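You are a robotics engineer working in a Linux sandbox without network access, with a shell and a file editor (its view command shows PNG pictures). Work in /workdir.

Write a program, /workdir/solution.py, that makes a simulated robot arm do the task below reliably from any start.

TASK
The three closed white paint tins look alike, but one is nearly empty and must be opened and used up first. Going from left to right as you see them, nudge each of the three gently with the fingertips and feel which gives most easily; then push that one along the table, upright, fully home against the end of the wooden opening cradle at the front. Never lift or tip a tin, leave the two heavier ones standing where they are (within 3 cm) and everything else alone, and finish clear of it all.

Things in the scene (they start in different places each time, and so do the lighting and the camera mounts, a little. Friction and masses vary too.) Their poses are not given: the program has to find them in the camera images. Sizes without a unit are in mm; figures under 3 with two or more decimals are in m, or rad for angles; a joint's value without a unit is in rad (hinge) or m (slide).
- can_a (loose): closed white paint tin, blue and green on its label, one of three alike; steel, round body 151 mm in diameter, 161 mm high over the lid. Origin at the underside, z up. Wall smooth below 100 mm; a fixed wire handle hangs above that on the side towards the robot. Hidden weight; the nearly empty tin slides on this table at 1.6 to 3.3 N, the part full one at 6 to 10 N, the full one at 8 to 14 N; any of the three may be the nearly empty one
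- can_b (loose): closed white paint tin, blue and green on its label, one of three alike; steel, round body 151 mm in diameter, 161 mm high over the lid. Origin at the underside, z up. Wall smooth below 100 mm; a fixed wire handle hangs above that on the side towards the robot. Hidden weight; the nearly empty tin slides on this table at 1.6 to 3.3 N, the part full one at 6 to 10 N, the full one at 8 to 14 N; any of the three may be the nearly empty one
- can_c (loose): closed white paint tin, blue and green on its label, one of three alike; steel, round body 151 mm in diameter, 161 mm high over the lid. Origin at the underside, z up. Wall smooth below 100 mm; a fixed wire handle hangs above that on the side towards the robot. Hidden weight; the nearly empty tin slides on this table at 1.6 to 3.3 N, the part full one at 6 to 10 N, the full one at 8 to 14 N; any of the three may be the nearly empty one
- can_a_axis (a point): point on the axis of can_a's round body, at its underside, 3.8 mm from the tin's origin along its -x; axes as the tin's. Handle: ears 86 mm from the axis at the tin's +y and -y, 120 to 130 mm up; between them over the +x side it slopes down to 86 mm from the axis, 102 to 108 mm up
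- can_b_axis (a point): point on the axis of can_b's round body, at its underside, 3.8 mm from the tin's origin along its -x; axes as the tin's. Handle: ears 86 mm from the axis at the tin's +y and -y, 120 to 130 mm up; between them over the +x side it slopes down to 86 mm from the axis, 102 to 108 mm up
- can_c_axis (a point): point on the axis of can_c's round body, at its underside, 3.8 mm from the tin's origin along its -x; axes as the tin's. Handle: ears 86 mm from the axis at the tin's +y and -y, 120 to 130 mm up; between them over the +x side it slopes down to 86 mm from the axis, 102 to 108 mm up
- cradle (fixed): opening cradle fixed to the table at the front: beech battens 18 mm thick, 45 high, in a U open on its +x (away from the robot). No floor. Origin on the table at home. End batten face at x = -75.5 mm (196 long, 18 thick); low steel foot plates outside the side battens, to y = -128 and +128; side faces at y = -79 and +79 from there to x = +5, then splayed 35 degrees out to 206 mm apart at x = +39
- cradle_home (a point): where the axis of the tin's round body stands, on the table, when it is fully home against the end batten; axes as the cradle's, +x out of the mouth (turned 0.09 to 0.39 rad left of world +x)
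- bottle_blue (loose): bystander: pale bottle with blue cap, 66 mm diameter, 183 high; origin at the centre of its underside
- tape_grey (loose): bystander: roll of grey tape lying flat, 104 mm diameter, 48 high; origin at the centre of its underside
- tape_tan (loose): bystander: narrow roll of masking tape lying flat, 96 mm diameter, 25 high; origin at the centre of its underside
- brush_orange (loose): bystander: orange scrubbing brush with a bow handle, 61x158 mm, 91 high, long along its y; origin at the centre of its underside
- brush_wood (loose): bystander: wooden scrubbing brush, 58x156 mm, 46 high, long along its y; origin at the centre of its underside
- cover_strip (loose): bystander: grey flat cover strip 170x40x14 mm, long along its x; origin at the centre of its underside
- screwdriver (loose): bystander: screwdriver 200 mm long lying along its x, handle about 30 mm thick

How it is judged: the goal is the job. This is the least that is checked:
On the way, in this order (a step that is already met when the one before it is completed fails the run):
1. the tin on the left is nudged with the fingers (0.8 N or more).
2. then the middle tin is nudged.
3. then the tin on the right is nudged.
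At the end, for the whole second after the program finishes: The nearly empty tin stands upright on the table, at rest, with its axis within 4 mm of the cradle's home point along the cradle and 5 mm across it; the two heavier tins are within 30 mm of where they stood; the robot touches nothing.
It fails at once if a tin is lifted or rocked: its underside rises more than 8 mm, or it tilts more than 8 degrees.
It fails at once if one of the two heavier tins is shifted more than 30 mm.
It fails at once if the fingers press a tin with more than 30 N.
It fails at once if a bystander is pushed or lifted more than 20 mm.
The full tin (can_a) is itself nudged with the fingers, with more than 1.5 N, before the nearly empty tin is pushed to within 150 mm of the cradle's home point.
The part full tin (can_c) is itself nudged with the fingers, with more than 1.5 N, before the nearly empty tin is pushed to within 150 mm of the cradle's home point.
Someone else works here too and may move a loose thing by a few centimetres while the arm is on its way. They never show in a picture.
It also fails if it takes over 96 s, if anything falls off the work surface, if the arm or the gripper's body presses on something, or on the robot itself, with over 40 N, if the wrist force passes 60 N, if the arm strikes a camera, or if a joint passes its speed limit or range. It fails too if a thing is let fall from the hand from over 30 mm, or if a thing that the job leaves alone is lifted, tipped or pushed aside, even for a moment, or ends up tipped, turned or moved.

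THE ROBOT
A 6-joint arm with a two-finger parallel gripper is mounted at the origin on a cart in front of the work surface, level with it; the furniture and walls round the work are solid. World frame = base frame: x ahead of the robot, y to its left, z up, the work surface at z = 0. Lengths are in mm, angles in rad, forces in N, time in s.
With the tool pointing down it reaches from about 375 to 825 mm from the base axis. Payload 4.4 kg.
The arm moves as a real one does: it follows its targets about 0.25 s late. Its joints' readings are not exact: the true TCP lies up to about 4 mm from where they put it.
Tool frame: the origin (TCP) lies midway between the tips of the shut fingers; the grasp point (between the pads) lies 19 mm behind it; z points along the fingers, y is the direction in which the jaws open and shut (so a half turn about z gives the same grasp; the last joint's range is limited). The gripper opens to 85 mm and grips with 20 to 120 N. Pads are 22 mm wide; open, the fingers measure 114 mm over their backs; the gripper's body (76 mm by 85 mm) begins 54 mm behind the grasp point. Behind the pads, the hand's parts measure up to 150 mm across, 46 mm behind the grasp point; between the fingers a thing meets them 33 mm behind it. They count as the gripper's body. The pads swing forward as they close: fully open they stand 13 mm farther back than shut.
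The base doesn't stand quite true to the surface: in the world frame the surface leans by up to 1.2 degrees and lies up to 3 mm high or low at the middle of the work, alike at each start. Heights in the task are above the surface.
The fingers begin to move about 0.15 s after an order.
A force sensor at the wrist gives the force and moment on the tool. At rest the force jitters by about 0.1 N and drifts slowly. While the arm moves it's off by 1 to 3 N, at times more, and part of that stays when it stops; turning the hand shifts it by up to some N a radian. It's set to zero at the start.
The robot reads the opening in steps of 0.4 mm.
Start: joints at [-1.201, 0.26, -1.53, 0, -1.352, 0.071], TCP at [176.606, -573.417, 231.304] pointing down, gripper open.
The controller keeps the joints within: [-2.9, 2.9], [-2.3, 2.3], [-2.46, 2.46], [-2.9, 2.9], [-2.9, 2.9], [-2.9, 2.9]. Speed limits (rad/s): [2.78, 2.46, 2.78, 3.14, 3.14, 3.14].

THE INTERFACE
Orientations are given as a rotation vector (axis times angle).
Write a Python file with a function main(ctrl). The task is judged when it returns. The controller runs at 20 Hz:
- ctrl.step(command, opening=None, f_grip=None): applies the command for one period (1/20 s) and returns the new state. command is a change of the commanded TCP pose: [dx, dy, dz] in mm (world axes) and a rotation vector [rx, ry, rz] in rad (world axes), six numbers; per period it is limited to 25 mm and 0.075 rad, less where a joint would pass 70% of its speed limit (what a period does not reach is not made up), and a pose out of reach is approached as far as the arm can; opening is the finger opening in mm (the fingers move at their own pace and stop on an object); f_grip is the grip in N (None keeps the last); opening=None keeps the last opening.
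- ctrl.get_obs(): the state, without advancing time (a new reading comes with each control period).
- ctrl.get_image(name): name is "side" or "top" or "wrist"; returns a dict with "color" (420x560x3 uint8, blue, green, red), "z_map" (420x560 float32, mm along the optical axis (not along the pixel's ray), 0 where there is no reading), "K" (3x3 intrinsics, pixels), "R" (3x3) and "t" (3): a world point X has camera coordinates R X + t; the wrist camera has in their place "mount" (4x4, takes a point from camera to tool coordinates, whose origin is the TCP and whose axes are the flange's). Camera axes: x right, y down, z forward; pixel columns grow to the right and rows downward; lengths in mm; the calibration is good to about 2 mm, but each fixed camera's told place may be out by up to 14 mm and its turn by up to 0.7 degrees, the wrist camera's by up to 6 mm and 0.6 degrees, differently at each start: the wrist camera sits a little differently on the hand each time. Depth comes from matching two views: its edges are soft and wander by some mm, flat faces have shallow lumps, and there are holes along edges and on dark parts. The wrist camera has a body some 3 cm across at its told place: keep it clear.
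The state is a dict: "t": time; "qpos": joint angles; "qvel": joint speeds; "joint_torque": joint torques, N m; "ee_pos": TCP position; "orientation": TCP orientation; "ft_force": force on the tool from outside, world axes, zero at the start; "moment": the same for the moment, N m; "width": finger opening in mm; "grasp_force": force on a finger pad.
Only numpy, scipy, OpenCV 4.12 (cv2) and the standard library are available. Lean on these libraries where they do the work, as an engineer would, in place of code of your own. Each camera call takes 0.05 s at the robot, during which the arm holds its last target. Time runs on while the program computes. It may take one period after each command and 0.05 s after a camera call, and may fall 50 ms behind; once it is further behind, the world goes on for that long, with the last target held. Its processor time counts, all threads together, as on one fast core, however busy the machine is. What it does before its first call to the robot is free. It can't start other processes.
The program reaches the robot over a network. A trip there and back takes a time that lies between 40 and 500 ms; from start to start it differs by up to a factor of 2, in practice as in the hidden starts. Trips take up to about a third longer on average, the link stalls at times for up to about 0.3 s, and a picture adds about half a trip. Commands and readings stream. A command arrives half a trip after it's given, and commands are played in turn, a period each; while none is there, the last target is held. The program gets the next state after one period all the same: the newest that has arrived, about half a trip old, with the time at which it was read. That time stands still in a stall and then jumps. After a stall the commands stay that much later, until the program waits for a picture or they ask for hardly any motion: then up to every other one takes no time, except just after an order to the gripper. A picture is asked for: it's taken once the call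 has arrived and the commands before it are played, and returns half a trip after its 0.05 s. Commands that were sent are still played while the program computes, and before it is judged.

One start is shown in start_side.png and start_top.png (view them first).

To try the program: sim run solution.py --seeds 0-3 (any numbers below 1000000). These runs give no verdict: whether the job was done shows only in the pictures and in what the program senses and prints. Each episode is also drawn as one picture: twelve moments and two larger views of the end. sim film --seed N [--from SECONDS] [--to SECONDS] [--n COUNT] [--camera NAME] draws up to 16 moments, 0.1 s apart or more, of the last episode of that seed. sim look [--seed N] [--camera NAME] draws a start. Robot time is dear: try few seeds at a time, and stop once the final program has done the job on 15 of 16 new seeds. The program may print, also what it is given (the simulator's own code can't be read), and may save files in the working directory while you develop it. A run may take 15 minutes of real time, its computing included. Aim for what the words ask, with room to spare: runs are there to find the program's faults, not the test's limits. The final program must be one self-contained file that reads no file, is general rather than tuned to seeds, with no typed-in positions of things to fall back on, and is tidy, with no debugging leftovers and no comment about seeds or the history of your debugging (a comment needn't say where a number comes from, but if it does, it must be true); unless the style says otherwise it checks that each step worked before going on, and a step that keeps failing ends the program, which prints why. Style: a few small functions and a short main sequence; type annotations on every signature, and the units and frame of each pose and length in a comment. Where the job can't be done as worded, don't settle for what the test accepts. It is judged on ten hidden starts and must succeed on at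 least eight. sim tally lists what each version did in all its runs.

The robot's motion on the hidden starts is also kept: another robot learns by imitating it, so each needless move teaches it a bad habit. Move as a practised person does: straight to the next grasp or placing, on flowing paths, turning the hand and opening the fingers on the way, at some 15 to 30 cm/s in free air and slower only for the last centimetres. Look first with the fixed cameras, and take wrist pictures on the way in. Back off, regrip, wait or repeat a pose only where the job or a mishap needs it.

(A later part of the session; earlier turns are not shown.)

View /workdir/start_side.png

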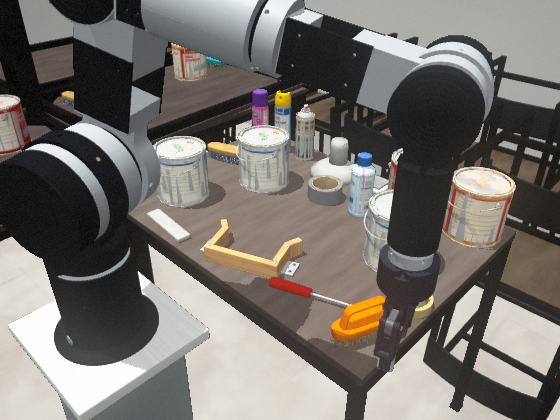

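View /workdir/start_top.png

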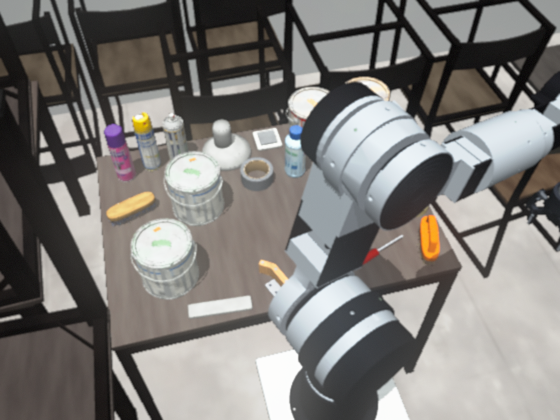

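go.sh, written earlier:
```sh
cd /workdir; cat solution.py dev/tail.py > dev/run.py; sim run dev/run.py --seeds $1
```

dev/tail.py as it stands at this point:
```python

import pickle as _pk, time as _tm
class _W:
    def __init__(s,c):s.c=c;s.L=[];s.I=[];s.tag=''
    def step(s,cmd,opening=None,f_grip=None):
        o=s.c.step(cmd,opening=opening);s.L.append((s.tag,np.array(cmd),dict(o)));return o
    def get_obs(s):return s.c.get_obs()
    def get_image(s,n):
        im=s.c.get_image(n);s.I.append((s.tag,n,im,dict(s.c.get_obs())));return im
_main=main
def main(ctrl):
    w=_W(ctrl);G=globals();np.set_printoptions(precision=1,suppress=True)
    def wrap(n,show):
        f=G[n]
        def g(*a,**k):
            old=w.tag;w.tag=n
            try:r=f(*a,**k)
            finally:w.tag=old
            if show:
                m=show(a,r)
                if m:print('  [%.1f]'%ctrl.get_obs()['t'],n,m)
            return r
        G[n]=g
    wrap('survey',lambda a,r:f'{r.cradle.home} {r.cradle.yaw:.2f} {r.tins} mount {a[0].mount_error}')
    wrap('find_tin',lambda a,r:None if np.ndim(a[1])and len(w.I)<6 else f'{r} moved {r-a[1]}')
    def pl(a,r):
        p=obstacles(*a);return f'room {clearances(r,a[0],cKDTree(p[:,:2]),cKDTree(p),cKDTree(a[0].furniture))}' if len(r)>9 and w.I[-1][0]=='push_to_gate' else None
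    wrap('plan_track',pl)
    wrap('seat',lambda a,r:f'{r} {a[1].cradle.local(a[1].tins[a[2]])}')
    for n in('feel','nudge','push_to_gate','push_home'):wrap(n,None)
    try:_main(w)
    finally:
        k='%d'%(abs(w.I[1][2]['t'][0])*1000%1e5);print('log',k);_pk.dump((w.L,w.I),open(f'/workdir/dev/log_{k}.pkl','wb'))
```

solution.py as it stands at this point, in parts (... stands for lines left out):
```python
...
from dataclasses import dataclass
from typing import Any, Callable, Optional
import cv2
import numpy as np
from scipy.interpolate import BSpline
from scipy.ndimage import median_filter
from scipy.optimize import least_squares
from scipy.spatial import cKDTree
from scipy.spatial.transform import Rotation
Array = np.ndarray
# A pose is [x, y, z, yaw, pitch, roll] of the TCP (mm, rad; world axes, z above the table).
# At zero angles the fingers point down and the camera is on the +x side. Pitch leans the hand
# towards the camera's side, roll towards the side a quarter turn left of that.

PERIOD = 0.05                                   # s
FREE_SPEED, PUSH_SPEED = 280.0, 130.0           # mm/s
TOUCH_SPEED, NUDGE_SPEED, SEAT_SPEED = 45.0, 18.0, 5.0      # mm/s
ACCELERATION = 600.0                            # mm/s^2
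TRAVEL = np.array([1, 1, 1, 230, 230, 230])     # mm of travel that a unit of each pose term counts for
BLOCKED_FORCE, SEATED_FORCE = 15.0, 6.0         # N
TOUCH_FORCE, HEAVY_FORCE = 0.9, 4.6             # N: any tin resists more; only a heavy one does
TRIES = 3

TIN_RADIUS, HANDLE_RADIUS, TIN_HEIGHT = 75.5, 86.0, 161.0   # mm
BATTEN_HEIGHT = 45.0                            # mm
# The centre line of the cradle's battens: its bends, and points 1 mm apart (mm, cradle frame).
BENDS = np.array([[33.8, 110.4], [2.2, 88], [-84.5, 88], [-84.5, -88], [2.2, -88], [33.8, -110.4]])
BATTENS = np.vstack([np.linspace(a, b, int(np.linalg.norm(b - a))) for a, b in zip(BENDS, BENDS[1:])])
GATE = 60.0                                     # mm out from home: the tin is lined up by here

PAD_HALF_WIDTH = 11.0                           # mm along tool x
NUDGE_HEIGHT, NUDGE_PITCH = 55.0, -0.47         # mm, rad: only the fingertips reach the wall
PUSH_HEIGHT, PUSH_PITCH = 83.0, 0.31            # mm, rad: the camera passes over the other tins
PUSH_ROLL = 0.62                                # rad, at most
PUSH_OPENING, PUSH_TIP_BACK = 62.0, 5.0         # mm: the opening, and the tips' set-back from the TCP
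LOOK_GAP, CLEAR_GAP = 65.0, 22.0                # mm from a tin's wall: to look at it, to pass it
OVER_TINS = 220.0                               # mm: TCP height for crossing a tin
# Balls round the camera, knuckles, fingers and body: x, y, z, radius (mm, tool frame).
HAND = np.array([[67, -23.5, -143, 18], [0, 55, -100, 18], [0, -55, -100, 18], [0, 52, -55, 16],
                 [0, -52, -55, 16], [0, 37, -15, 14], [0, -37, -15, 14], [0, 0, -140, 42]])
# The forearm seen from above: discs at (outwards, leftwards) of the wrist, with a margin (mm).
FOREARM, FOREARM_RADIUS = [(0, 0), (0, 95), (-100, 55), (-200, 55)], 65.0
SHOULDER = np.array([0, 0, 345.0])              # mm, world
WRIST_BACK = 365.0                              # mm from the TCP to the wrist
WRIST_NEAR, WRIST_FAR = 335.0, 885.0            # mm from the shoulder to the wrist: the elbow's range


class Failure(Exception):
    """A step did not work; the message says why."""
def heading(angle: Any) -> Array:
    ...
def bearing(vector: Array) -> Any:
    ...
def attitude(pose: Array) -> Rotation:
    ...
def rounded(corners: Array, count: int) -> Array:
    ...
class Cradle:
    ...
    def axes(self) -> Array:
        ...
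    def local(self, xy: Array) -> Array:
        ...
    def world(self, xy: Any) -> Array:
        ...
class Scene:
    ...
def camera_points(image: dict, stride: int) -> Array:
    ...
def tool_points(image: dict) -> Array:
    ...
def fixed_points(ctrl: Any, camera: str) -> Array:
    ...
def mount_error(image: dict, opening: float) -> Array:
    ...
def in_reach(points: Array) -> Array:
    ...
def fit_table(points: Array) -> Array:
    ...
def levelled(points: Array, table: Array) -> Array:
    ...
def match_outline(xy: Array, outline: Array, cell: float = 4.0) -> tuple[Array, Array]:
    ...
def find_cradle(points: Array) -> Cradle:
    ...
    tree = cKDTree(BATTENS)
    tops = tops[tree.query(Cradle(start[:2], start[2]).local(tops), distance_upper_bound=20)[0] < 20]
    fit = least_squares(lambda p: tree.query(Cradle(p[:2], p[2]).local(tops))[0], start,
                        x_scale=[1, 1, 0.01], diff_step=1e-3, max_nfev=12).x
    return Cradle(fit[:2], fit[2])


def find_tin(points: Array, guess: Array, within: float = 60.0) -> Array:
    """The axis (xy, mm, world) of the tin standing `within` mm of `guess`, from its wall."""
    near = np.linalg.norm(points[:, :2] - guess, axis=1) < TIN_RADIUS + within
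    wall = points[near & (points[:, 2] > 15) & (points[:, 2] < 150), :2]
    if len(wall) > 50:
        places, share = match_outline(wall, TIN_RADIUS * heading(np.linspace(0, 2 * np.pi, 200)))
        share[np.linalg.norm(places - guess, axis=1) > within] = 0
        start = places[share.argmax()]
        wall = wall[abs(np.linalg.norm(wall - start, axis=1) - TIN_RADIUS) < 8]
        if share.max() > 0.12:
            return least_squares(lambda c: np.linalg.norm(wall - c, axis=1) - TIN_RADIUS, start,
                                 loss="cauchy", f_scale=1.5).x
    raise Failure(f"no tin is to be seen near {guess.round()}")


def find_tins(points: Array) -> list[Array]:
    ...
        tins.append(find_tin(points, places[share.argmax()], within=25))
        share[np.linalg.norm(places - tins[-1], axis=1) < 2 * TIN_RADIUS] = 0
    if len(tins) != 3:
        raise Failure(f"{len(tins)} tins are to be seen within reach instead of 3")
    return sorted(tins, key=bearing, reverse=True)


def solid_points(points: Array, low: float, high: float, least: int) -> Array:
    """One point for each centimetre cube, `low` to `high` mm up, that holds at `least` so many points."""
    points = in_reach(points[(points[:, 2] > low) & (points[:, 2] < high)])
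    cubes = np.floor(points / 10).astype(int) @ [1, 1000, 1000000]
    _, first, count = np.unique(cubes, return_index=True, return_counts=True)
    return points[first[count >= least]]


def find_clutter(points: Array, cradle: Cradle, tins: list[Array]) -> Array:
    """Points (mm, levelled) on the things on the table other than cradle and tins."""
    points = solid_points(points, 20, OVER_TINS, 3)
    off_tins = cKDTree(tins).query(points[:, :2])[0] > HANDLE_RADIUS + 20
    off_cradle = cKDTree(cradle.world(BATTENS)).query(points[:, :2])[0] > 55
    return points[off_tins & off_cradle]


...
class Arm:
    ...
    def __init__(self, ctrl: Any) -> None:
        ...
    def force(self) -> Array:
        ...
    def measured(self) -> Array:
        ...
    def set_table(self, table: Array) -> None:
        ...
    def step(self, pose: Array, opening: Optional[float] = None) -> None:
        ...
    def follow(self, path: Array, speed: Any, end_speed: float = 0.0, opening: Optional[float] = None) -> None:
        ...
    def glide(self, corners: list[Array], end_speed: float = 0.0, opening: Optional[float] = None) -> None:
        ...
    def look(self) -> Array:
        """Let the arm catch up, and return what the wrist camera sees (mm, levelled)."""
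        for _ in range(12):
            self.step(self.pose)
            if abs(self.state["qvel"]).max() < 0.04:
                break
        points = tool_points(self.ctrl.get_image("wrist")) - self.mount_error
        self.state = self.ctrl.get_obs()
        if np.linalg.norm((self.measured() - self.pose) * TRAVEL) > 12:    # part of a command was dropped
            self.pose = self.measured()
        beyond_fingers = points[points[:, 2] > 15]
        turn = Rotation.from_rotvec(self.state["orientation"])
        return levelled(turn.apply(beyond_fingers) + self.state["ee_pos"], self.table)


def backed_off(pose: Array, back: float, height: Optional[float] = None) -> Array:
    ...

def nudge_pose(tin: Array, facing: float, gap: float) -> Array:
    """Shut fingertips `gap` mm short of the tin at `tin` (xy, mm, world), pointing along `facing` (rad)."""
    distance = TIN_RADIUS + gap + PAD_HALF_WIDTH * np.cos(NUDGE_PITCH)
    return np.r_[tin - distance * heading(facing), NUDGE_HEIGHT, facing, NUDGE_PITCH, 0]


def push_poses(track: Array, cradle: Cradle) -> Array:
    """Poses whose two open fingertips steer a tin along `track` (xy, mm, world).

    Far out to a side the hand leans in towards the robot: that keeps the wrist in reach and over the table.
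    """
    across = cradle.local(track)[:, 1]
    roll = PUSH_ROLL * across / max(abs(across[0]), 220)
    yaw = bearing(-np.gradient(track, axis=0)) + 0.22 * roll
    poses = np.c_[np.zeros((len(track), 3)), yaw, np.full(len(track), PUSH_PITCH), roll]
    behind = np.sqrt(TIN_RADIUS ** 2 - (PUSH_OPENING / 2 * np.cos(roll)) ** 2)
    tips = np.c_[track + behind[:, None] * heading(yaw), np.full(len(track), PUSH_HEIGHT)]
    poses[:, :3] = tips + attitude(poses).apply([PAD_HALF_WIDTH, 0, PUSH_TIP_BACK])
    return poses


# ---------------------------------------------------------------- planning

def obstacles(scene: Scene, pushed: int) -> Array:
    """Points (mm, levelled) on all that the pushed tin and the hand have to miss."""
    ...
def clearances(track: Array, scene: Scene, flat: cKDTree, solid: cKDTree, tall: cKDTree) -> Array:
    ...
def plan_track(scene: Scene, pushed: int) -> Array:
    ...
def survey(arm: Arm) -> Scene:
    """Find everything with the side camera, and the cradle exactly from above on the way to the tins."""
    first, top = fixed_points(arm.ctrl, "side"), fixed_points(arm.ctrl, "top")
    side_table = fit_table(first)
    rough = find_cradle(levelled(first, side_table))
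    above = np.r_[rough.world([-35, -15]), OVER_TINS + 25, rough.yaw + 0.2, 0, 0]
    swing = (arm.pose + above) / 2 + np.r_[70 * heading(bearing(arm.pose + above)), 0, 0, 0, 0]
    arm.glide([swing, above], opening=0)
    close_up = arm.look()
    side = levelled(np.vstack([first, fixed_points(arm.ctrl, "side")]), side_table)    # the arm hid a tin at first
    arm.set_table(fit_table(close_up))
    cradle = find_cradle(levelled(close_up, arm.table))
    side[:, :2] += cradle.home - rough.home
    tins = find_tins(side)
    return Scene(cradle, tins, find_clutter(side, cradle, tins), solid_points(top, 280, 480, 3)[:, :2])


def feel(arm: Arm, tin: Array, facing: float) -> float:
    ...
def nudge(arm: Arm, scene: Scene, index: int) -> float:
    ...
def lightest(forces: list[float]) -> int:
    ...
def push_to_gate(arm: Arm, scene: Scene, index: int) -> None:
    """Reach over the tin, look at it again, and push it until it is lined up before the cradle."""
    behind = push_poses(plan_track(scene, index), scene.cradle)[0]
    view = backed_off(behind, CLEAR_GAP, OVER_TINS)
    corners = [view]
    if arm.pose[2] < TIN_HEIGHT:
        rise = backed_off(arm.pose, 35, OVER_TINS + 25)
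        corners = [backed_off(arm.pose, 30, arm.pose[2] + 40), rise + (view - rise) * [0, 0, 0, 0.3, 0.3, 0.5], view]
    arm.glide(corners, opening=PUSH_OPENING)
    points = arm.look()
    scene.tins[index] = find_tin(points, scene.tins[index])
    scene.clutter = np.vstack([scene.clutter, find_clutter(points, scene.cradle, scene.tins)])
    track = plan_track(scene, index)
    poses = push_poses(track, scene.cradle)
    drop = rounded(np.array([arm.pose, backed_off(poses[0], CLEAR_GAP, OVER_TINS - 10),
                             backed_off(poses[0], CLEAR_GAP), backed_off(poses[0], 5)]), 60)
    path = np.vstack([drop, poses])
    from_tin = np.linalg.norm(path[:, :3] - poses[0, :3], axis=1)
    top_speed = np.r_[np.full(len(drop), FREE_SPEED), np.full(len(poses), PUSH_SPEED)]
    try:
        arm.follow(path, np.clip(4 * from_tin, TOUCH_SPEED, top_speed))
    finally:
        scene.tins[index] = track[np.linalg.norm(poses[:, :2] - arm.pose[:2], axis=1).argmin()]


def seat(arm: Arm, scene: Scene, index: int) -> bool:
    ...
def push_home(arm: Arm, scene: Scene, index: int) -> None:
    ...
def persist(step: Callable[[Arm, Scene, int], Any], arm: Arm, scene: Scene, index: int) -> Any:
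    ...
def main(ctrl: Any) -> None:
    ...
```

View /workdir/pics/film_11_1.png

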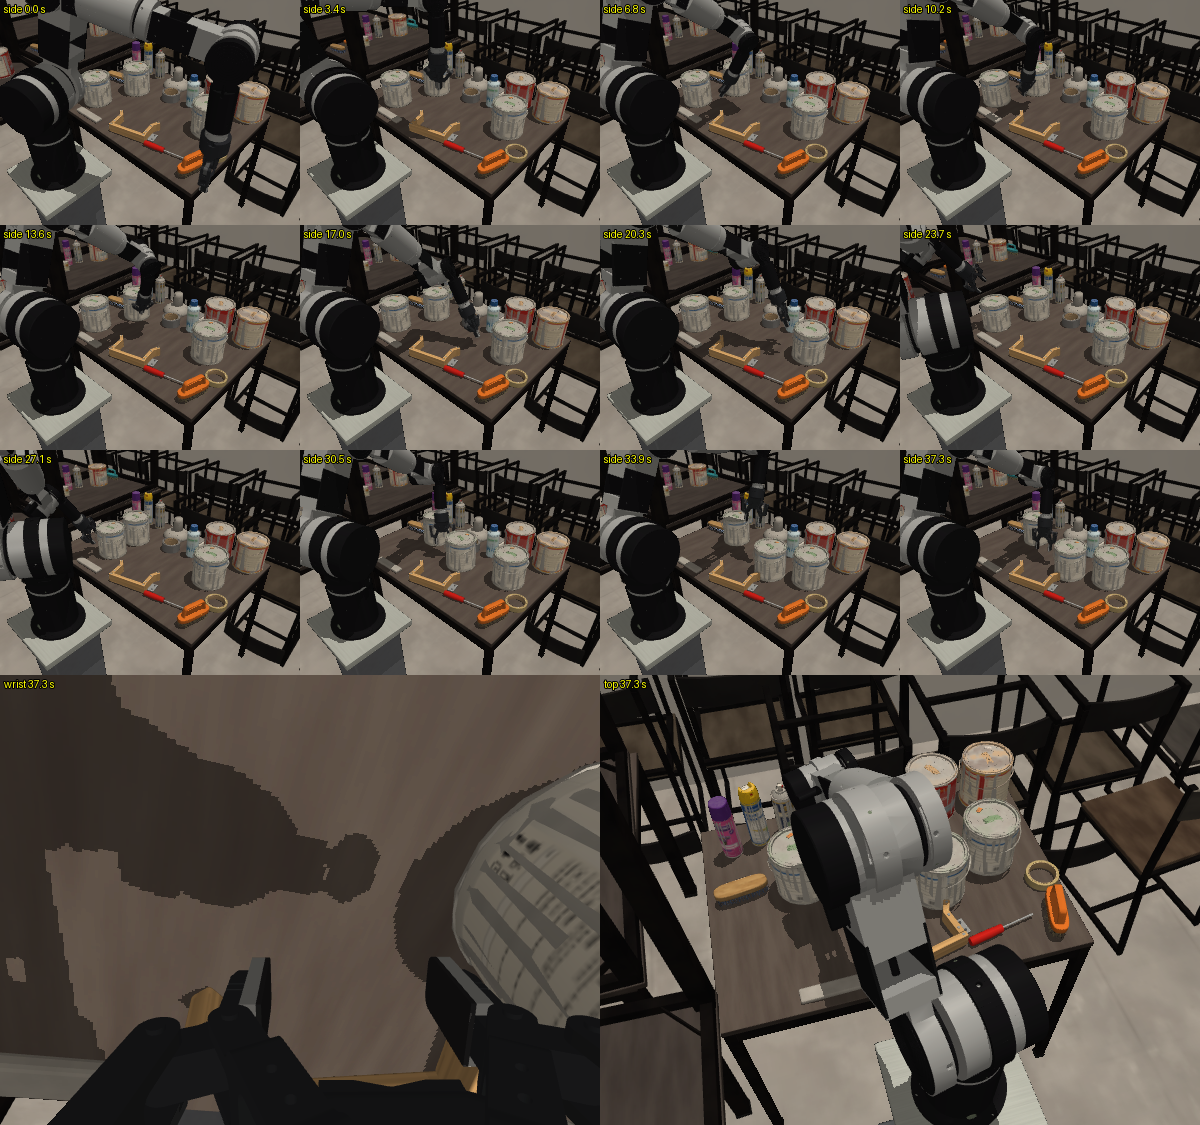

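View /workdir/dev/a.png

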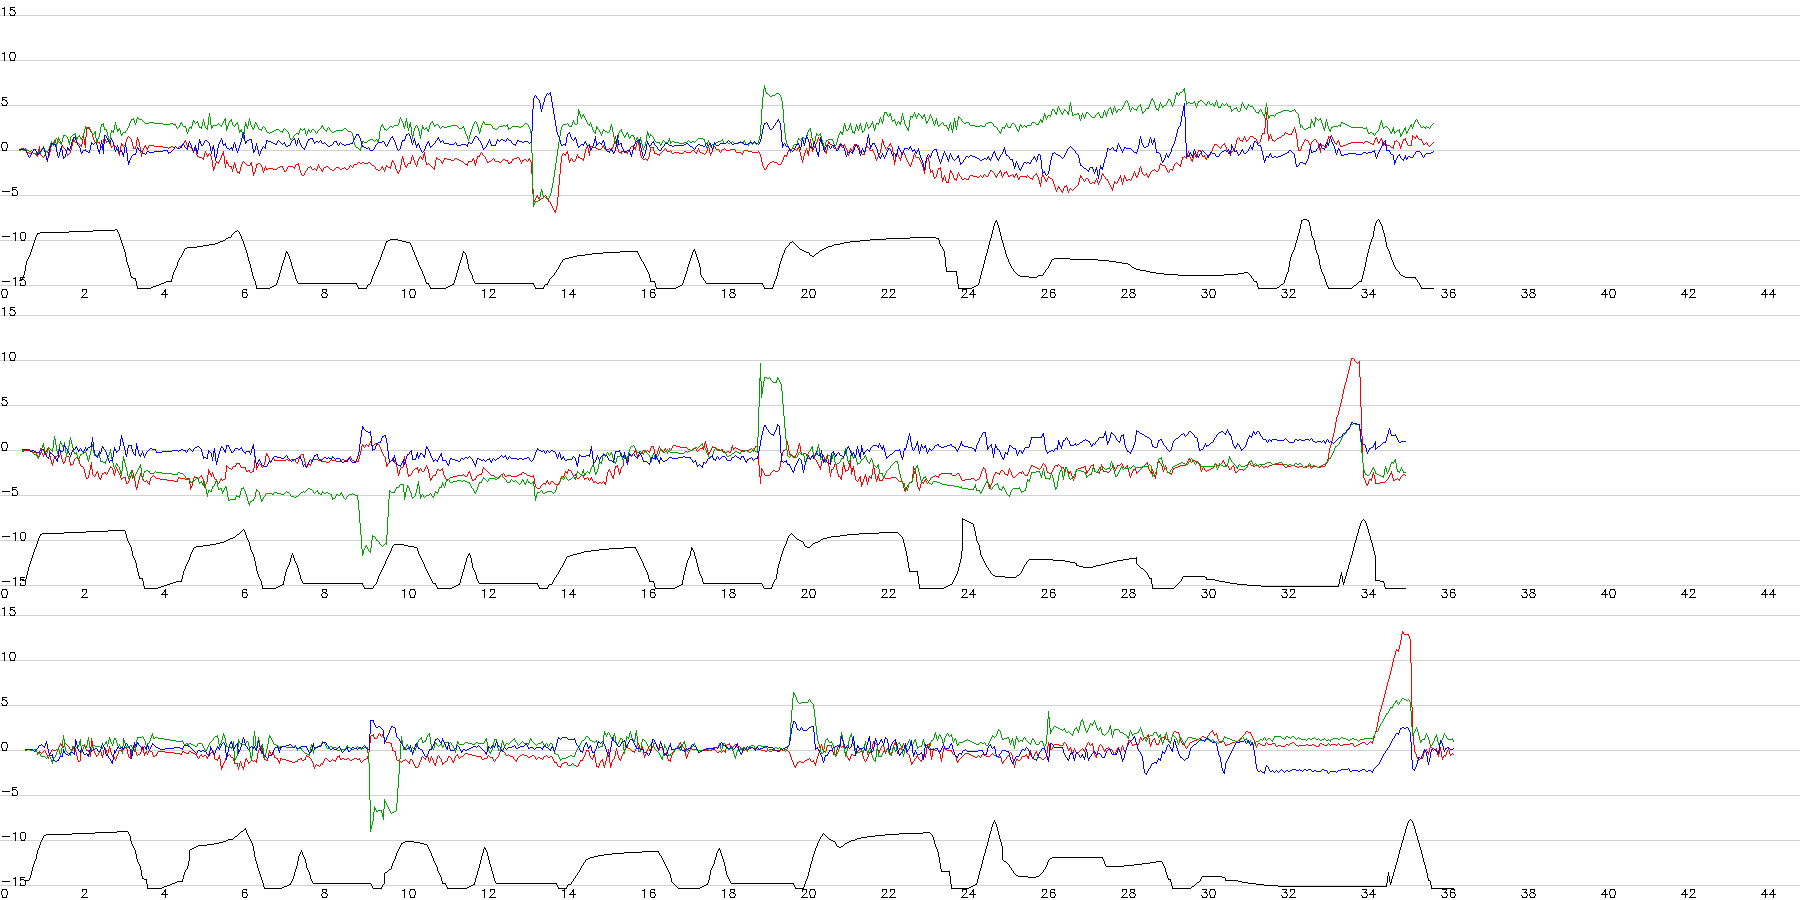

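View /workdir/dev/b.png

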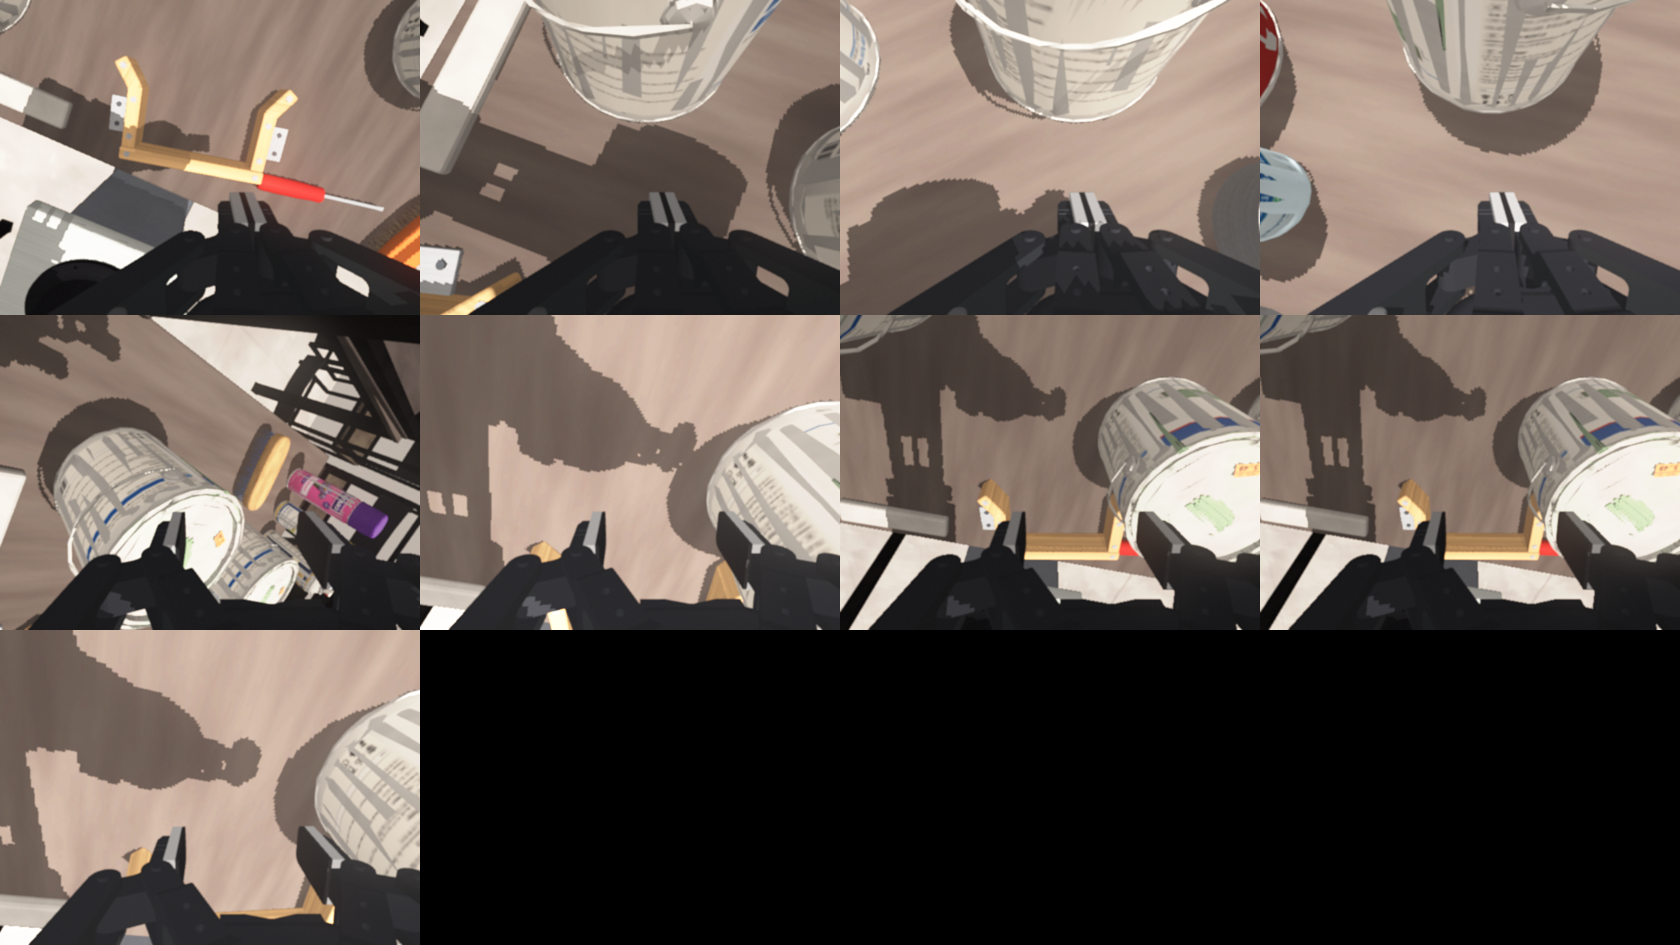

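```bash
cd /workdir; python3 - <<'E'
s=open('solution.py').read()
a=s.index('def push_poses');b=s.index('    poses = np.c_[np.zeros')
s=s[:a]+'''def push_poses(track: Array, cradle: Cradle) -> Array:
    """Poses whose two open fingertips steer a tin along `track` (xy, mm, world).

    Far out to a side the hand leans in towards the robot, to keep the wrist in reach and over the table.
    The pads grip, so the tin has to spin as the hand turns: for that the hand swings ahead of each bend.
    """
    across = cradle.local(track)[:, 1]
    roll = PUSH_ROLL * across / max(abs(across[0]), 220)
    yaw = bearing(-np.gradient(track, axis=0))
    yaw[-1] = cradle.yaw
    for i, length in reversed(list(enumerate(np.linalg.norm(np.diff(track, axis=0), axis=1)))):
        yaw[i] = yaw[i + 1] + (yaw[i] - yaw[i + 1]) * length / (length + STEERING_LEAD)
    yaw += SKEW * roll
'''+s[b:]
s=s.replace("PUSH_OPENING, PUSH_TIP_BACK =","SKEW=.1\nSTEERING_LEAD = 50.0                            # mm of track by which the hand's turn is early\nPUSH_OPENING, PUSH_TIP_BACK =")
open('solution.py','w').write(s)
E
cat > dev/push2d.py <<'E'
import sys;sys.path[:0]=['.','dev']
import solution as S,geo,numpy as np
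def scene(L):
    st=[(L['tape'],52,48),(L['bot'],33,183),((850,425),33,240),((872,340),30,240),((885,250),30,210),((875,100),80,60)]
    cl=np.vstack([np.c_[np.array(c)+r*S.heading(np.linspace(0,6.28,30)),np.full(30,z)] for c,r,h in st for z in np.linspace(20,min(h,220),8)])
    return S.Scene(S.Cradle(L['home'],L['hd']),[t.copy() for t in L['t']],cl,np.array([(x,522.) for x in range(322,372,8)]))
def sim(track,poses):
    c,mu,off=[a.ravel() for a in np.meshgrid([50,62,75.],[.3,.6,1.2],[-4,4.])]
    A=S.attitude(poses);tips=np.stack([poses[:,:3]+A.apply([-11,s*S.PUSH_OPENING/2,-S.PUSH_TIP_BACK]) for s in(1,-1)],1)[...,:2]
    n=4000;u=np.linspace(0,len(tips)-1,n);T=np.stack([np.interp(u,np.arange(len(tips)),tips.reshape(-1,4)[:,j]) for j in range(4)],1).reshape(n,2,2)
    x=track[0]+off[:,None]*S.heading(poses[0,3]+np.pi/2)-3*S.heading(poses[0,3]);sl=np.zeros((len(c),2));w=np.zeros(len(c));v=np.zeros((len(c),2));worst=np.zeros(len(c));k=2.
    for i in range(1,n):
        r=T[i][None]-x[:,None];d=np.linalg.norm(r,axis=2);nn=r/d[...,None];tt=nn[...,::-1]*[-1,1];N=k*np.maximum(75.5-d,0)
        sl+=((T[i]-T[i-1])[None]*tt).sum(2)-(v[:,None]*tt).sum(2)-w[:,None]*75.5
        sl=np.clip(sl,-mu[:,None]*N/k,mu[:,None]*N/k)
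        F=(-N[...,None]*nn+k*sl[...,None]*tt).sum(1);M=k*sl.sum(1)*75.5
        g=np.sqrt((F**2).sum(1)+(M/c)**2);e=np.maximum(g-1,0)/(g+1e-9)*.12
        v=F*e[:,None];w=M/c**2*e;x=x+v
        if i>n//4:j=int(round(u[i]));worst=np.maximum(worst,abs((x-track[j])@S.heading(poses[j,3]+np.pi/2)))
    return worst
for k in(0,2,1):
  for lead,skew,w in eval(sys.argv[1]):
    S.STEERING_LEAD=lead;S.SKEW=skew;S.PUSH_OPENING=w;g=np.random.default_rng(k);W=[];R=[]
    for _ in range(5):
        sc=scene(geo.layout(g));tr=S.plan_track(sc,k);p=S.obstacles(sc,k);R.append(S.clearances(tr,sc,S.cKDTree(p[:,:2]),S.cKDTree(p),S.cKDTree(sc.furniture)))
        W.append(sim(tr,S.push_poses(tr,sc.cradle)))
    print(k,lead,skew,w,'drift(mu x c)',np.max(W,0).reshape(3,3,2).max(2).round().ravel(),'room',np.min(R,0).round(),np.median(R,0).round(),flush=True)
E
export OMP_NUM_THREADS=1
python3 dev/push2d.py "[(1,.22,62),(25,.1,62)]" >dev/o0 & python3 dev/push2d.py "[(40,.1,62),(55,.1,62)]" >dev/o1 & python3 dev/push2d.py "[(25,.1,74),(40,.1,74)]" >dev/o2 & python3 dev/push2d.py "[(55,.1,74),(40,0,74)]" >dev/o3 & wait; sort -n dev/o[0-3]
```

```text
0 1 0.22 62 drift(mu x c) [ 1.  1.  1.  9. 29. 51. 10. 29. 53.] room [  1.  11.  17.  63. 222.  70.] [ 13.  11.  23.  76. 233.  92.]
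0 25 0.1 62 drift(mu x c) [ 1.  1.  1.  1.  1.  1.  1.  3. 19.] room [  1.  10.   6.  45. 214.  94.] [ 10.  11.  16.  58. 223. 118.]
0 25 0.1 74 drift(mu x c) [ 1.  1.  1.  1.  1.  1.  1.  1. 13.] room [  1.  10.   8.  47. 210.  93.] [ 13.  11.  13.  61. 226. 114.]
0 40 0 74 drift(mu x c) [1. 1. 1. 1. 1. 1. 1. 1. 1.] room [  1.   9.   3.  32. 212. 114.] [ 10.  10.  13.  43. 222. 137.]
0 40 0.1 62 drift(mu x c) [1. 1. 1. 1. 1. 1. 1. 1. 3.] room [  1.   9.   1.  34. 210.  99.] [ 10.  10.  11.  47. 220. 122.]
0 40 0.1 74 drift(mu x c) [1. 1. 1. 1. 1. 1. 1. 1. 1.] room [  1.   9.   3.  37. 213.  97.] [ 10.  10.  13.  49. 222. 121.]
0 55 0.1 62 drift(mu x c) [2. 2. 2. 2. 1. 1. 2. 1. 1.] room [  4.  10.  -2.  32. 200. 106.] [ 10.  10.   7.  36. 212. 129.]
0 55 0.1 74 drift(mu x c) [1. 1. 1. 1. 1. 1. 1. 1. 1.] room [  1.   9.   1.  34. 209. 104.] [ 10.  10.  10.  37. 220. 127.]
1 1 0.22 62 drift(mu x c) [ 1.  1.  1.  2.  5.  8.  2.  7. 12.] room [ 19.  67.  50.  44.  64. 299.] [ 19.  inf  65.  79.  79. 300.]
1 25 0.1 62 drift(mu x c) [0. 0. 1. 0. 1. 1. 0. 1. 2.] room [ 19.  54.  54.  48.  52. 299.] [ 19.  inf  60.  85.  62. 300.]
1 25 0.1 74 drift(mu x c) [0. 0. 0. 0. 0. 1. 0. 0. 1.] room [ 19.  56.  54.  49.  54. 296.] [ 19.  inf  61.  85.  65. 297.]
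1 40 0 74 drift(mu x c) [0. 0. 0. 0. 0. 1. 0. 0. 1.] room [ 19.  46.  53.  55.  44. 296.] [ 19.  inf  54.  89.  63. 297.]
1 40 0.1 62 drift(mu x c) [0. 0. 1. 0. 0. 1. 0. 0. 1.] room [ 19.  51.  54.  49.  49. 299.] [ 19.  inf  56.  87.  62. 300.]
1 40 0.1 74 drift(mu x c) [0. 0. 0. 0. 0. 1. 0. 0. 1.] room [ 19.  53.  54.  49.  51. 296.] [ 19.  inf  56.  88.  64. 297.]
1 55 0.1 62 drift(mu x c) [1. 0. 1. 1. 0. 1. 1. 0. 1.] room [ 19.  48.  49.  49.  45. 299.] [ 19.  inf  54.  87.  63. 300.]
1 55 0.1 74 drift(mu x c) [1. 0. 0. 1. 0. 1. 1. 0. 1.] room [ 19.  50.  52.  50.  48. 296.] [ 19.  inf  55.  91.  62. 297.]
2 1 0.22 62 drift(mu x c) [ 1.  1.  1.  6. 25. 48.  6. 26. 49.] room [ 14.  20.  54. 350. 182. 258.] [ 18.  27.  62. 356. 197. 275.]
2 25 0.1 62 drift(mu x c) [ 1.  1.  1.  1.  1.  1.  1.  2. 17.] room [  9.   9.  45. 350. 158. 276.] [ 14.  10.  55. 356. 183. 293.]
2 25 0.1 74 drift(mu x c) [ 1.  1.  1.  1.  1.  1.  1.  1. 11.] room [  9.  12.  47. 351. 160. 274.] [ 14.  13.  57. 356. 185. 291.]
2 40 0 74 drift(mu x c) [1. 1. 1. 1. 1. 1. 1. 1. 1.] room [  6.   5.  49. 351. 131. 295.] [  9.  10.  53. 356. 183. 302.]
2 40 0.1 62 drift(mu x c) [1. 1. 1. 1. 1. 1. 1. 1. 3.] room [  2.   7.  47. 350. 146. 288.] [  7.  11.  55. 356. 182. 302.]
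2 40 0.1 74 drift(mu x c) [1. 1. 1. 1. 1. 1. 1. 1. 1.] room [  6.   5.  49. 351. 148. 286.] [  9.  11.  54. 356. 184. 298.]
2 55 0.1 62 drift(mu x c) [2. 2. 2. 1. 1. 1. 1. 1. 1.] room [  2.   3.  46. 350. 141. 298.] [  7.   4.  49. 356. 176. 305.]
2 55 0.1 74 drift(mu x c) [1. 1. 1. 1. 1. 1. 1. 1. 1.] room [  6.   1.  45. 351. 143. 296.] [  9.   6.  48. 356. 177. 302.]
```

```bash
cd /workdir; python3 - <<'E'
s=open('solution.py').read()
def rep(a,b):
    global s
    assert a in s,a
    s=s.replace(a,b)
rep("SKEW=.1\nSTEERING_LEAD = 50.0","STEERING_LEAD = 38.0")
rep("    yaw += SKEW * roll\n","    yaw += 0.1 * roll\n")
rep("62.0, 5.0 ","72.0, 8.0 ");rep("83.0, 0.31","88.0, 0.31")
rep("[0, 55, -100, 18], [0, -55, -100, 18], [0, 52, -55, 16],\n                 [0, -52, -55, 16], [0, 37, -15, 14], [0, -37, -15, 14]","[0, 54, -100, 17], [0, -54, -100, 17], [0, 54, -58, 16],\n                 [0, -54, -58, 16], [0, 41, -18, 13], [0, -41, -18, 13]")
rep("45.0, 18.0, 5.0","45.0, 18.0, 6.0")
a=s.index('def find_tin(');b=s.index('def solid_points')
s=s[:a]+'''def find_tin(points: Array, guess: Array, within: float = 100.0) -> Array:
    """The axis (xy, mm, world) of the tin that stands `within` mm of `guess`, from its wall."""
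    near = np.linalg.norm(points[:, :2] - guess, axis=1) < TIN_RADIUS + within
    wall = points[near & (points[:, 2] > 15) & (points[:, 2] < TIN_HEIGHT - 11)]
    above_battens = wall[wall[:, 2] > BATTEN_HEIGHT + 9, :2]
    if len(above_battens) > 50:
        places, share = match_outline(above_battens, TIN_RADIUS * heading(np.linspace(0, 2 * np.pi, 200)))
        share[np.linalg.norm(places - guess, axis=1) > within] = 0
        start = places[share.argmax()]
        xy = wall[abs(np.linalg.norm(wall[:, :2] - start, axis=1) - TIN_RADIUS) < 8, :2]
        if share.max() > 0.12:
            return least_squares(lambda axis: np.linalg.norm(xy - axis, axis=1) - TIN_RADIUS, start,
                                 loss="cauchy", f_scale=1.5).x
    raise Failure(f"no tin is to be seen near {guess.round()}")


def find_tins(points: Array) -> list[Array]:
    """The axes (xy, mm, world), left to right, of the three tins that stand within the arm's reach."""
    points = in_reach(points)
    disc = np.mgrid[-76:77:3, -76:77:3].reshape(2, -1).T
    lids = points[abs(points[:, 2] - TIN_HEIGHT + 3) < 9, :2]
    places, share = match_outline(lids, disc[np.linalg.norm(disc, axis=1) < TIN_RADIUS], cell=10.0)
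    tins = []
    while share.max() > 0.5:
        lid = places[share.argmax()]
        share[np.linalg.norm(places - lid, axis=1) < 2 * TIN_RADIUS] = 0
        if np.linalg.norm(lid) < REACH:
            tins.append(find_tin(points, lid, within=40))
    if len(tins) != 3:
        raise Failure(f"{len(tins)} tins are to be seen within reach instead of 3")
    return sorted(tins, key=bearing, reverse=True)


'''+s[b:]
rep("SHOULDER =","REACH = 825.0                                   # mm from the base axis, tool pointing down\nSHOULDER =")
rep("< 1000)]","< REACH + 175)]")
rep("tins: list[Array]) -> Array:\n    \"\"\"Points (mm, levelled) on the things on the table other than cradle and tins.","tins: list[Array], margin: float) -> Array:\n    \"\"\"Points (mm, levelled) on the things on the table other than the cradle, `margin` mm clear of the tins.")
rep("> HANDLE_RADIUS + 20","> HANDLE_RADIUS + margin")
rep("find_clutter(side, cradle, tins)","find_clutter(side, cradle, tins, 40)");rep("find_clutter(points, scene.cradle, scene.tins)","find_clutter(points, scene.cradle, scene.tins, 18)")
rep("points[points[:, 2] > 15]","points[points[:, 2] > 8]")
rep("""    scene.tins[index] = find_tin(points, scene.tins[index])""","""    scene.tins[index] = find_tin(points, scene.tins[index], within=130)""")
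open('solution.py','w').write(s)
s=open('dev/tail.py').read()
s=s.replace("for n in('feel','nudge',","wrap('feel',lambda a,r:'slid %.1f'%((a[0].measured()-nudge_pose(a[1],a[2],0))[:2]@heading(a[2])))\n    for n in('nudge',")
open('dev/tail.py','w').write(s)
E
cat > dev/p4.py <<'E'
import sys;sys.path[:0]=['.','dev']
import solution as S
from solution import *
import pickle,glob,time
np.set_printoptions(precision=1,suppress=True,linewidth=200)
L,I=pickle.load(open('dev/log_81573.pkl','rb'))
me=mount_error(I[0][2],85.27);mo=S.match_outline
def m(*a,**k):
    r=mo(*a,**k);print('share %.2f'%r[1].max(),end=' ');return r
S.match_outline=m
for (tag,n,im,o),g in zip([i for i in I if i[1]=='wrist'][2:],[(443,315),(672,236),(631,-290),(440,319)]+[(477,-9)]*5):
    P=tool_points(im)-me;P=Rotation.from_rotvec(o['orientation']).apply(P[P[:,2]>8])+o['ee_pos'];t=time.process_time()
    try:print(tag,find_tin(P,np.array(g),130),time.process_time()-t)
    except Failure as e:print(e)
E
export OMP_NUM_THREADS=1; python3 dev/p4.py; for k in 0 1 2; do python3 dev/dry.py 10 $k > dev/o$k & done; wait; cat dev/o[012]; sh dev/go.sh 1,3,4,5
```

```text
share 0.24 nudge [443.1 310.4] 0.03125247799999986
share 0.25 nudge [673.4 230.9] 0.020827350000000022
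share 0.28 nudge [ 631.5 -290.9] 0.022246063999999954
share 0.54 push_to_gate [434.5 318.5] 0.027954666000000072
share 0.11 no tin is to be seen near [477  -9]
share 0.32 push_to_gate [ 557.8 -119.8] 0.02529854399999998
share 0.32 push_to_gate [ 557.8 -119.6] 0.025704785999999924
share 0.19 no tin is to be seen near [477  -9]
hand cam post reach q6 q3 q5 speed | dur room planms
hand cam post reach q6 q3 q5 speed | dur room planms
hand cam post reach q6 q3 q5 speed | dur room planms
seed 1: ran (38.47 s, 0.2 s of it while the program computed)
  peaks (forces smoothed over 0.04 s; joint_speed as a share of its limit): {'wrist_N': 10.68, 'joint_speed': 0.49}
  printed:
      [4.1] survey [419.  -23.6] 0.25 [array([444.2, 315.6]), array([671.3, 236.1]), array([ 631.8, -289.5])] mount [-3.1 -3.5  0. ]
      [6.9] find_tin [443.1 310.4] moved [-1.  -5.2]
      [9.2] feel slid 9.5
    tin 1 from the left gives at 2.1 N
      [11.3] find_tin [673.4 230.8] moved [ 2.1 -5.2]
      [13.6] feel slid 8.8
    tin 2 from the left gives at 9.5 N
      [17.0] find_tin [ 631.6 -291. ] moved [-0.2 -1.4]
      [19.4] feel slid 9.4
    tin 3 from the left gives at 5.6 N
      [24.4] find_tin [435.6 319.2] moved [-4.4 -0.1]
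      [24.4] plan_track room [ 15.3  12.3  17.8  73.6 195.   83.9]
      [31.8] find_tin [480.6 -14. ] moved [ 3.5 -5.2]
      [35.5] seat True [-0.6 -0.4]
      [37.1] find_tin [419.7 -21.7] moved [1.2 2.4]
    the tin is home (seen 1.1 mm out and 1.6 mm across)
    log 81573
seed 3: ran (36.12 s, 0.16 s of it while the program computed)
  peaks (forces smoothed over 0.04 s; joint_speed as a share of its limit): {'wrist_N': 13.45, 'joint_speed': 0.49}; upsets: ['can_b was moved 25 mm at 16.1 s']
  printed:
      [4.2] survey [412.3  -9.6] 0.17 [array([433.2, 320.3]), array([667.8, 224.8]), array([ 631.3, -307.5])] mount [-0.2  0.3  0. ]
      [7.0] find_tin [432.6 311.4] moved [-0.6 -8.9]
      [9.4] feel slid 10.2
    tin 1 from the left gives at 6.0 N
      [11.7] find_tin [664.4 219.2] moved [-3.4 -5.7]
      [14.0] feel slid 10.3
    tin 2 from the left gives at 11.8 N
      [17.6] find_tin [ 618.8 -285.8] moved [-12.5  21.7]
      [19.8] feel slid 9.9
    tin 3 from the left gives at 2.4 N
      [22.4] find_tin [ 621.8 -296.6] moved [ 0.7 -1.2]
      [22.4] plan_track room [ 17.2  23.1  41.2 370.  178.1 323.4]
      [29.3] find_tin [476.6   1.6] moved [5.2 0.8]
      [33.1] seat True [-0.3  0.3]
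      [34.8] find_tin [413.   -8.5] moved [1.  0.7]
    the tin is home (seen 0.8 mm out and 0.9 mm across)
    log 79897
seed 4: ran (37.72 s, 0.21 s of it while the program computed)
  peaks (forces smoothed over 0.04 s; joint_speed as a share of its limit): {'wrist_N': 16.5, 'joint_speed': 0.52}
  printed:
      [4.8] survey [416.2   7.4] 0.39 [array([455.6, 323.7]), array([683.5, 223.9]), array([ 641.4, -291. ])] mount [0.9 0.3 0. ]
      [7.5] find_tin [456.1 320.3] moved [ 0.5 -3.3]
      [9.8] feel slid 6.4
    tin 1 from the left gives at 10.0 N
      [12.1] find_tin [680.1 218.4] moved [-3.4 -5.4]
      [14.3] feel slid 7.4
    tin 2 from the left gives at 2.2 N
      [17.7] find_tin [ 638.3 -295.8] moved [-3.1 -4.8]
      [20.0] feel slid 7.1
    tin 3 from the left gives at 7.7 N
      [24.3] find_tin [685.  225.8] moved [0.1 1.7]
      [24.3] plan_track room [ 19.1   inf  29.9 111.5  63.6 321.4]
      [29.8] find_tin [473.6  27.8] moved [ 1.8 -2.2]
      [34.5] seat True [-4.8 -0.4]
      [36.4] find_tin [415.6   8.4] moved [3.8 3.2]
    the tin is home (seen -0.1 mm out and 1.1 mm across)
    log 85011
seed 5: ran (36.67 s, 0.22 s of it while the program computed)
  peaks (forces smoothed over 0.04 s; joint_speed as a share of its limit): {'wrist_N': 11.45, 'joint_speed': 0.5}
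  printed:
      [4.5] survey [401.7 -23.2] 0.26 [array([455.1, 317.3]), array([685.1, 232. ]), array([ 611.9, -309.2])] mount [3.2 1.5 0. ]
      [7.2] find_tin [454.9 313.4] moved [-0.2 -3.9]
      [9.6] feel slid 7.6
    tin 1 from the left gives at 7.0 N
      [11.6] find_tin [686.  223.1] moved [ 1.  -8.9]
      [13.9] feel slid 8.2
    tin 2 from the left gives at 2.1 N
      [17.4] find_tin [ 603.4 -310.4] moved [-8.5 -1.2]
      [19.6] feel slid 7.7
    tin 3 from the left gives at 7.5 N
      [23.9] find_tin [689.1 234.2] moved [-1.5  4.3]
      [24.0] plan_track room [ 19.1   inf  21.8  79.6  49.3 310.3]
      [29.7] find_tin [464.4  -6.8] moved [4.7 0.9]
      [33.6] seat True [-1.7 -0.3]
      [35.3] find_tin [401.7 -22.7] moved [1.5 1.2]
    the tin is home (seen 0.1 mm out and 0.4 mm across)
    log 56500
seed 1 drawn, picture: /workdir/pics/film_15_1.png
seed 3 drawn, picture: /workdir/pics/film_15_3.png
seed 4 drawn, picture: /workdir/pics/film_15_4.png
seed 5 drawn, picture: /workdir/pics/film_15_5.png
4 run
Traceback (most recent call last):
  File "/workdir/dev/dry.py", line 48, in <module>
    g=np.random.default_rng(k);R=[run(geo.layout(g),k) for _ in range(int(sys.argv[1]))]
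                                  ~~~^^^^^^^^^^^^^^^^^
  File "/workdir/dev/dry.py", line 34, in run
    S.push_to_gate(arm,sc,k)
    ~~~~~~~~~~~~~~^^^^^^^^^^
  File "/workdir/solution.py", line 474, in push_to_gate
    scene.tins[index] = find_tin(points, scene.tins[index], within=130)
                        ~~~~~~~~^^^^^^^^^^^^^^^^^^^^^^^^^^^^^^^^^^^^^^^
TypeError: <lambda>() got an unexpected keyword argument 'within'
Traceback (most recent call last):
  File "/workdir/dev/dry.py", line 48, in <module>
    g=np.random.default_rng(k);R=[run(geo.layout(g),k) for _ in range(int(sys.argv[1]))]
                                  ~~~^^^^^^^^^^^^^^^^^
  File "/workdir/dev/dry.py", line 34, in run
    S.push_to_gate(arm,sc,k)
    ~~~~~~~~~~~~~~^^^^^^^^^^
  File "/workdir/solution.py", line 474, in push_to_gate
    scene.tins[index] = find_tin(points, scene.tins[index], within=130)
                        ~~~~~~~~^^^^^^^^^^^^^^^^^^^^^^^^^^^^^^^^^^^^^^^
TypeError: <lambda>() got an unexpected keyword argument 'within'
Traceback (most recent call last):
  File "/workdir/dev/dry.py", line 48, in <module>
    g=np.random.default_rng(k);R=[run(geo.layout(g),k) for _ in range(int(sys.argv[1]))]
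                                  ~~~^^^^^^^^^^^^^^^^^
  File "/workdir/dev/dry.py", line 34, in run
    S.push_to_gate(arm,sc,k)
    ~~~~~~~~~~~~~~^^^^^^^^^^
  File "/workdir/solution.py", line 474, in push_to_gate
    scene.tins[index] = find_tin(points, scene.tins[index], within=130)
                        ~~~~~~~~^^^^^^^^^^^^^^^^^^^^^^^^^^^^^^^^^^^^^^^
TypeError: <lambda>() got an unexpected keyword argument 'within'
```

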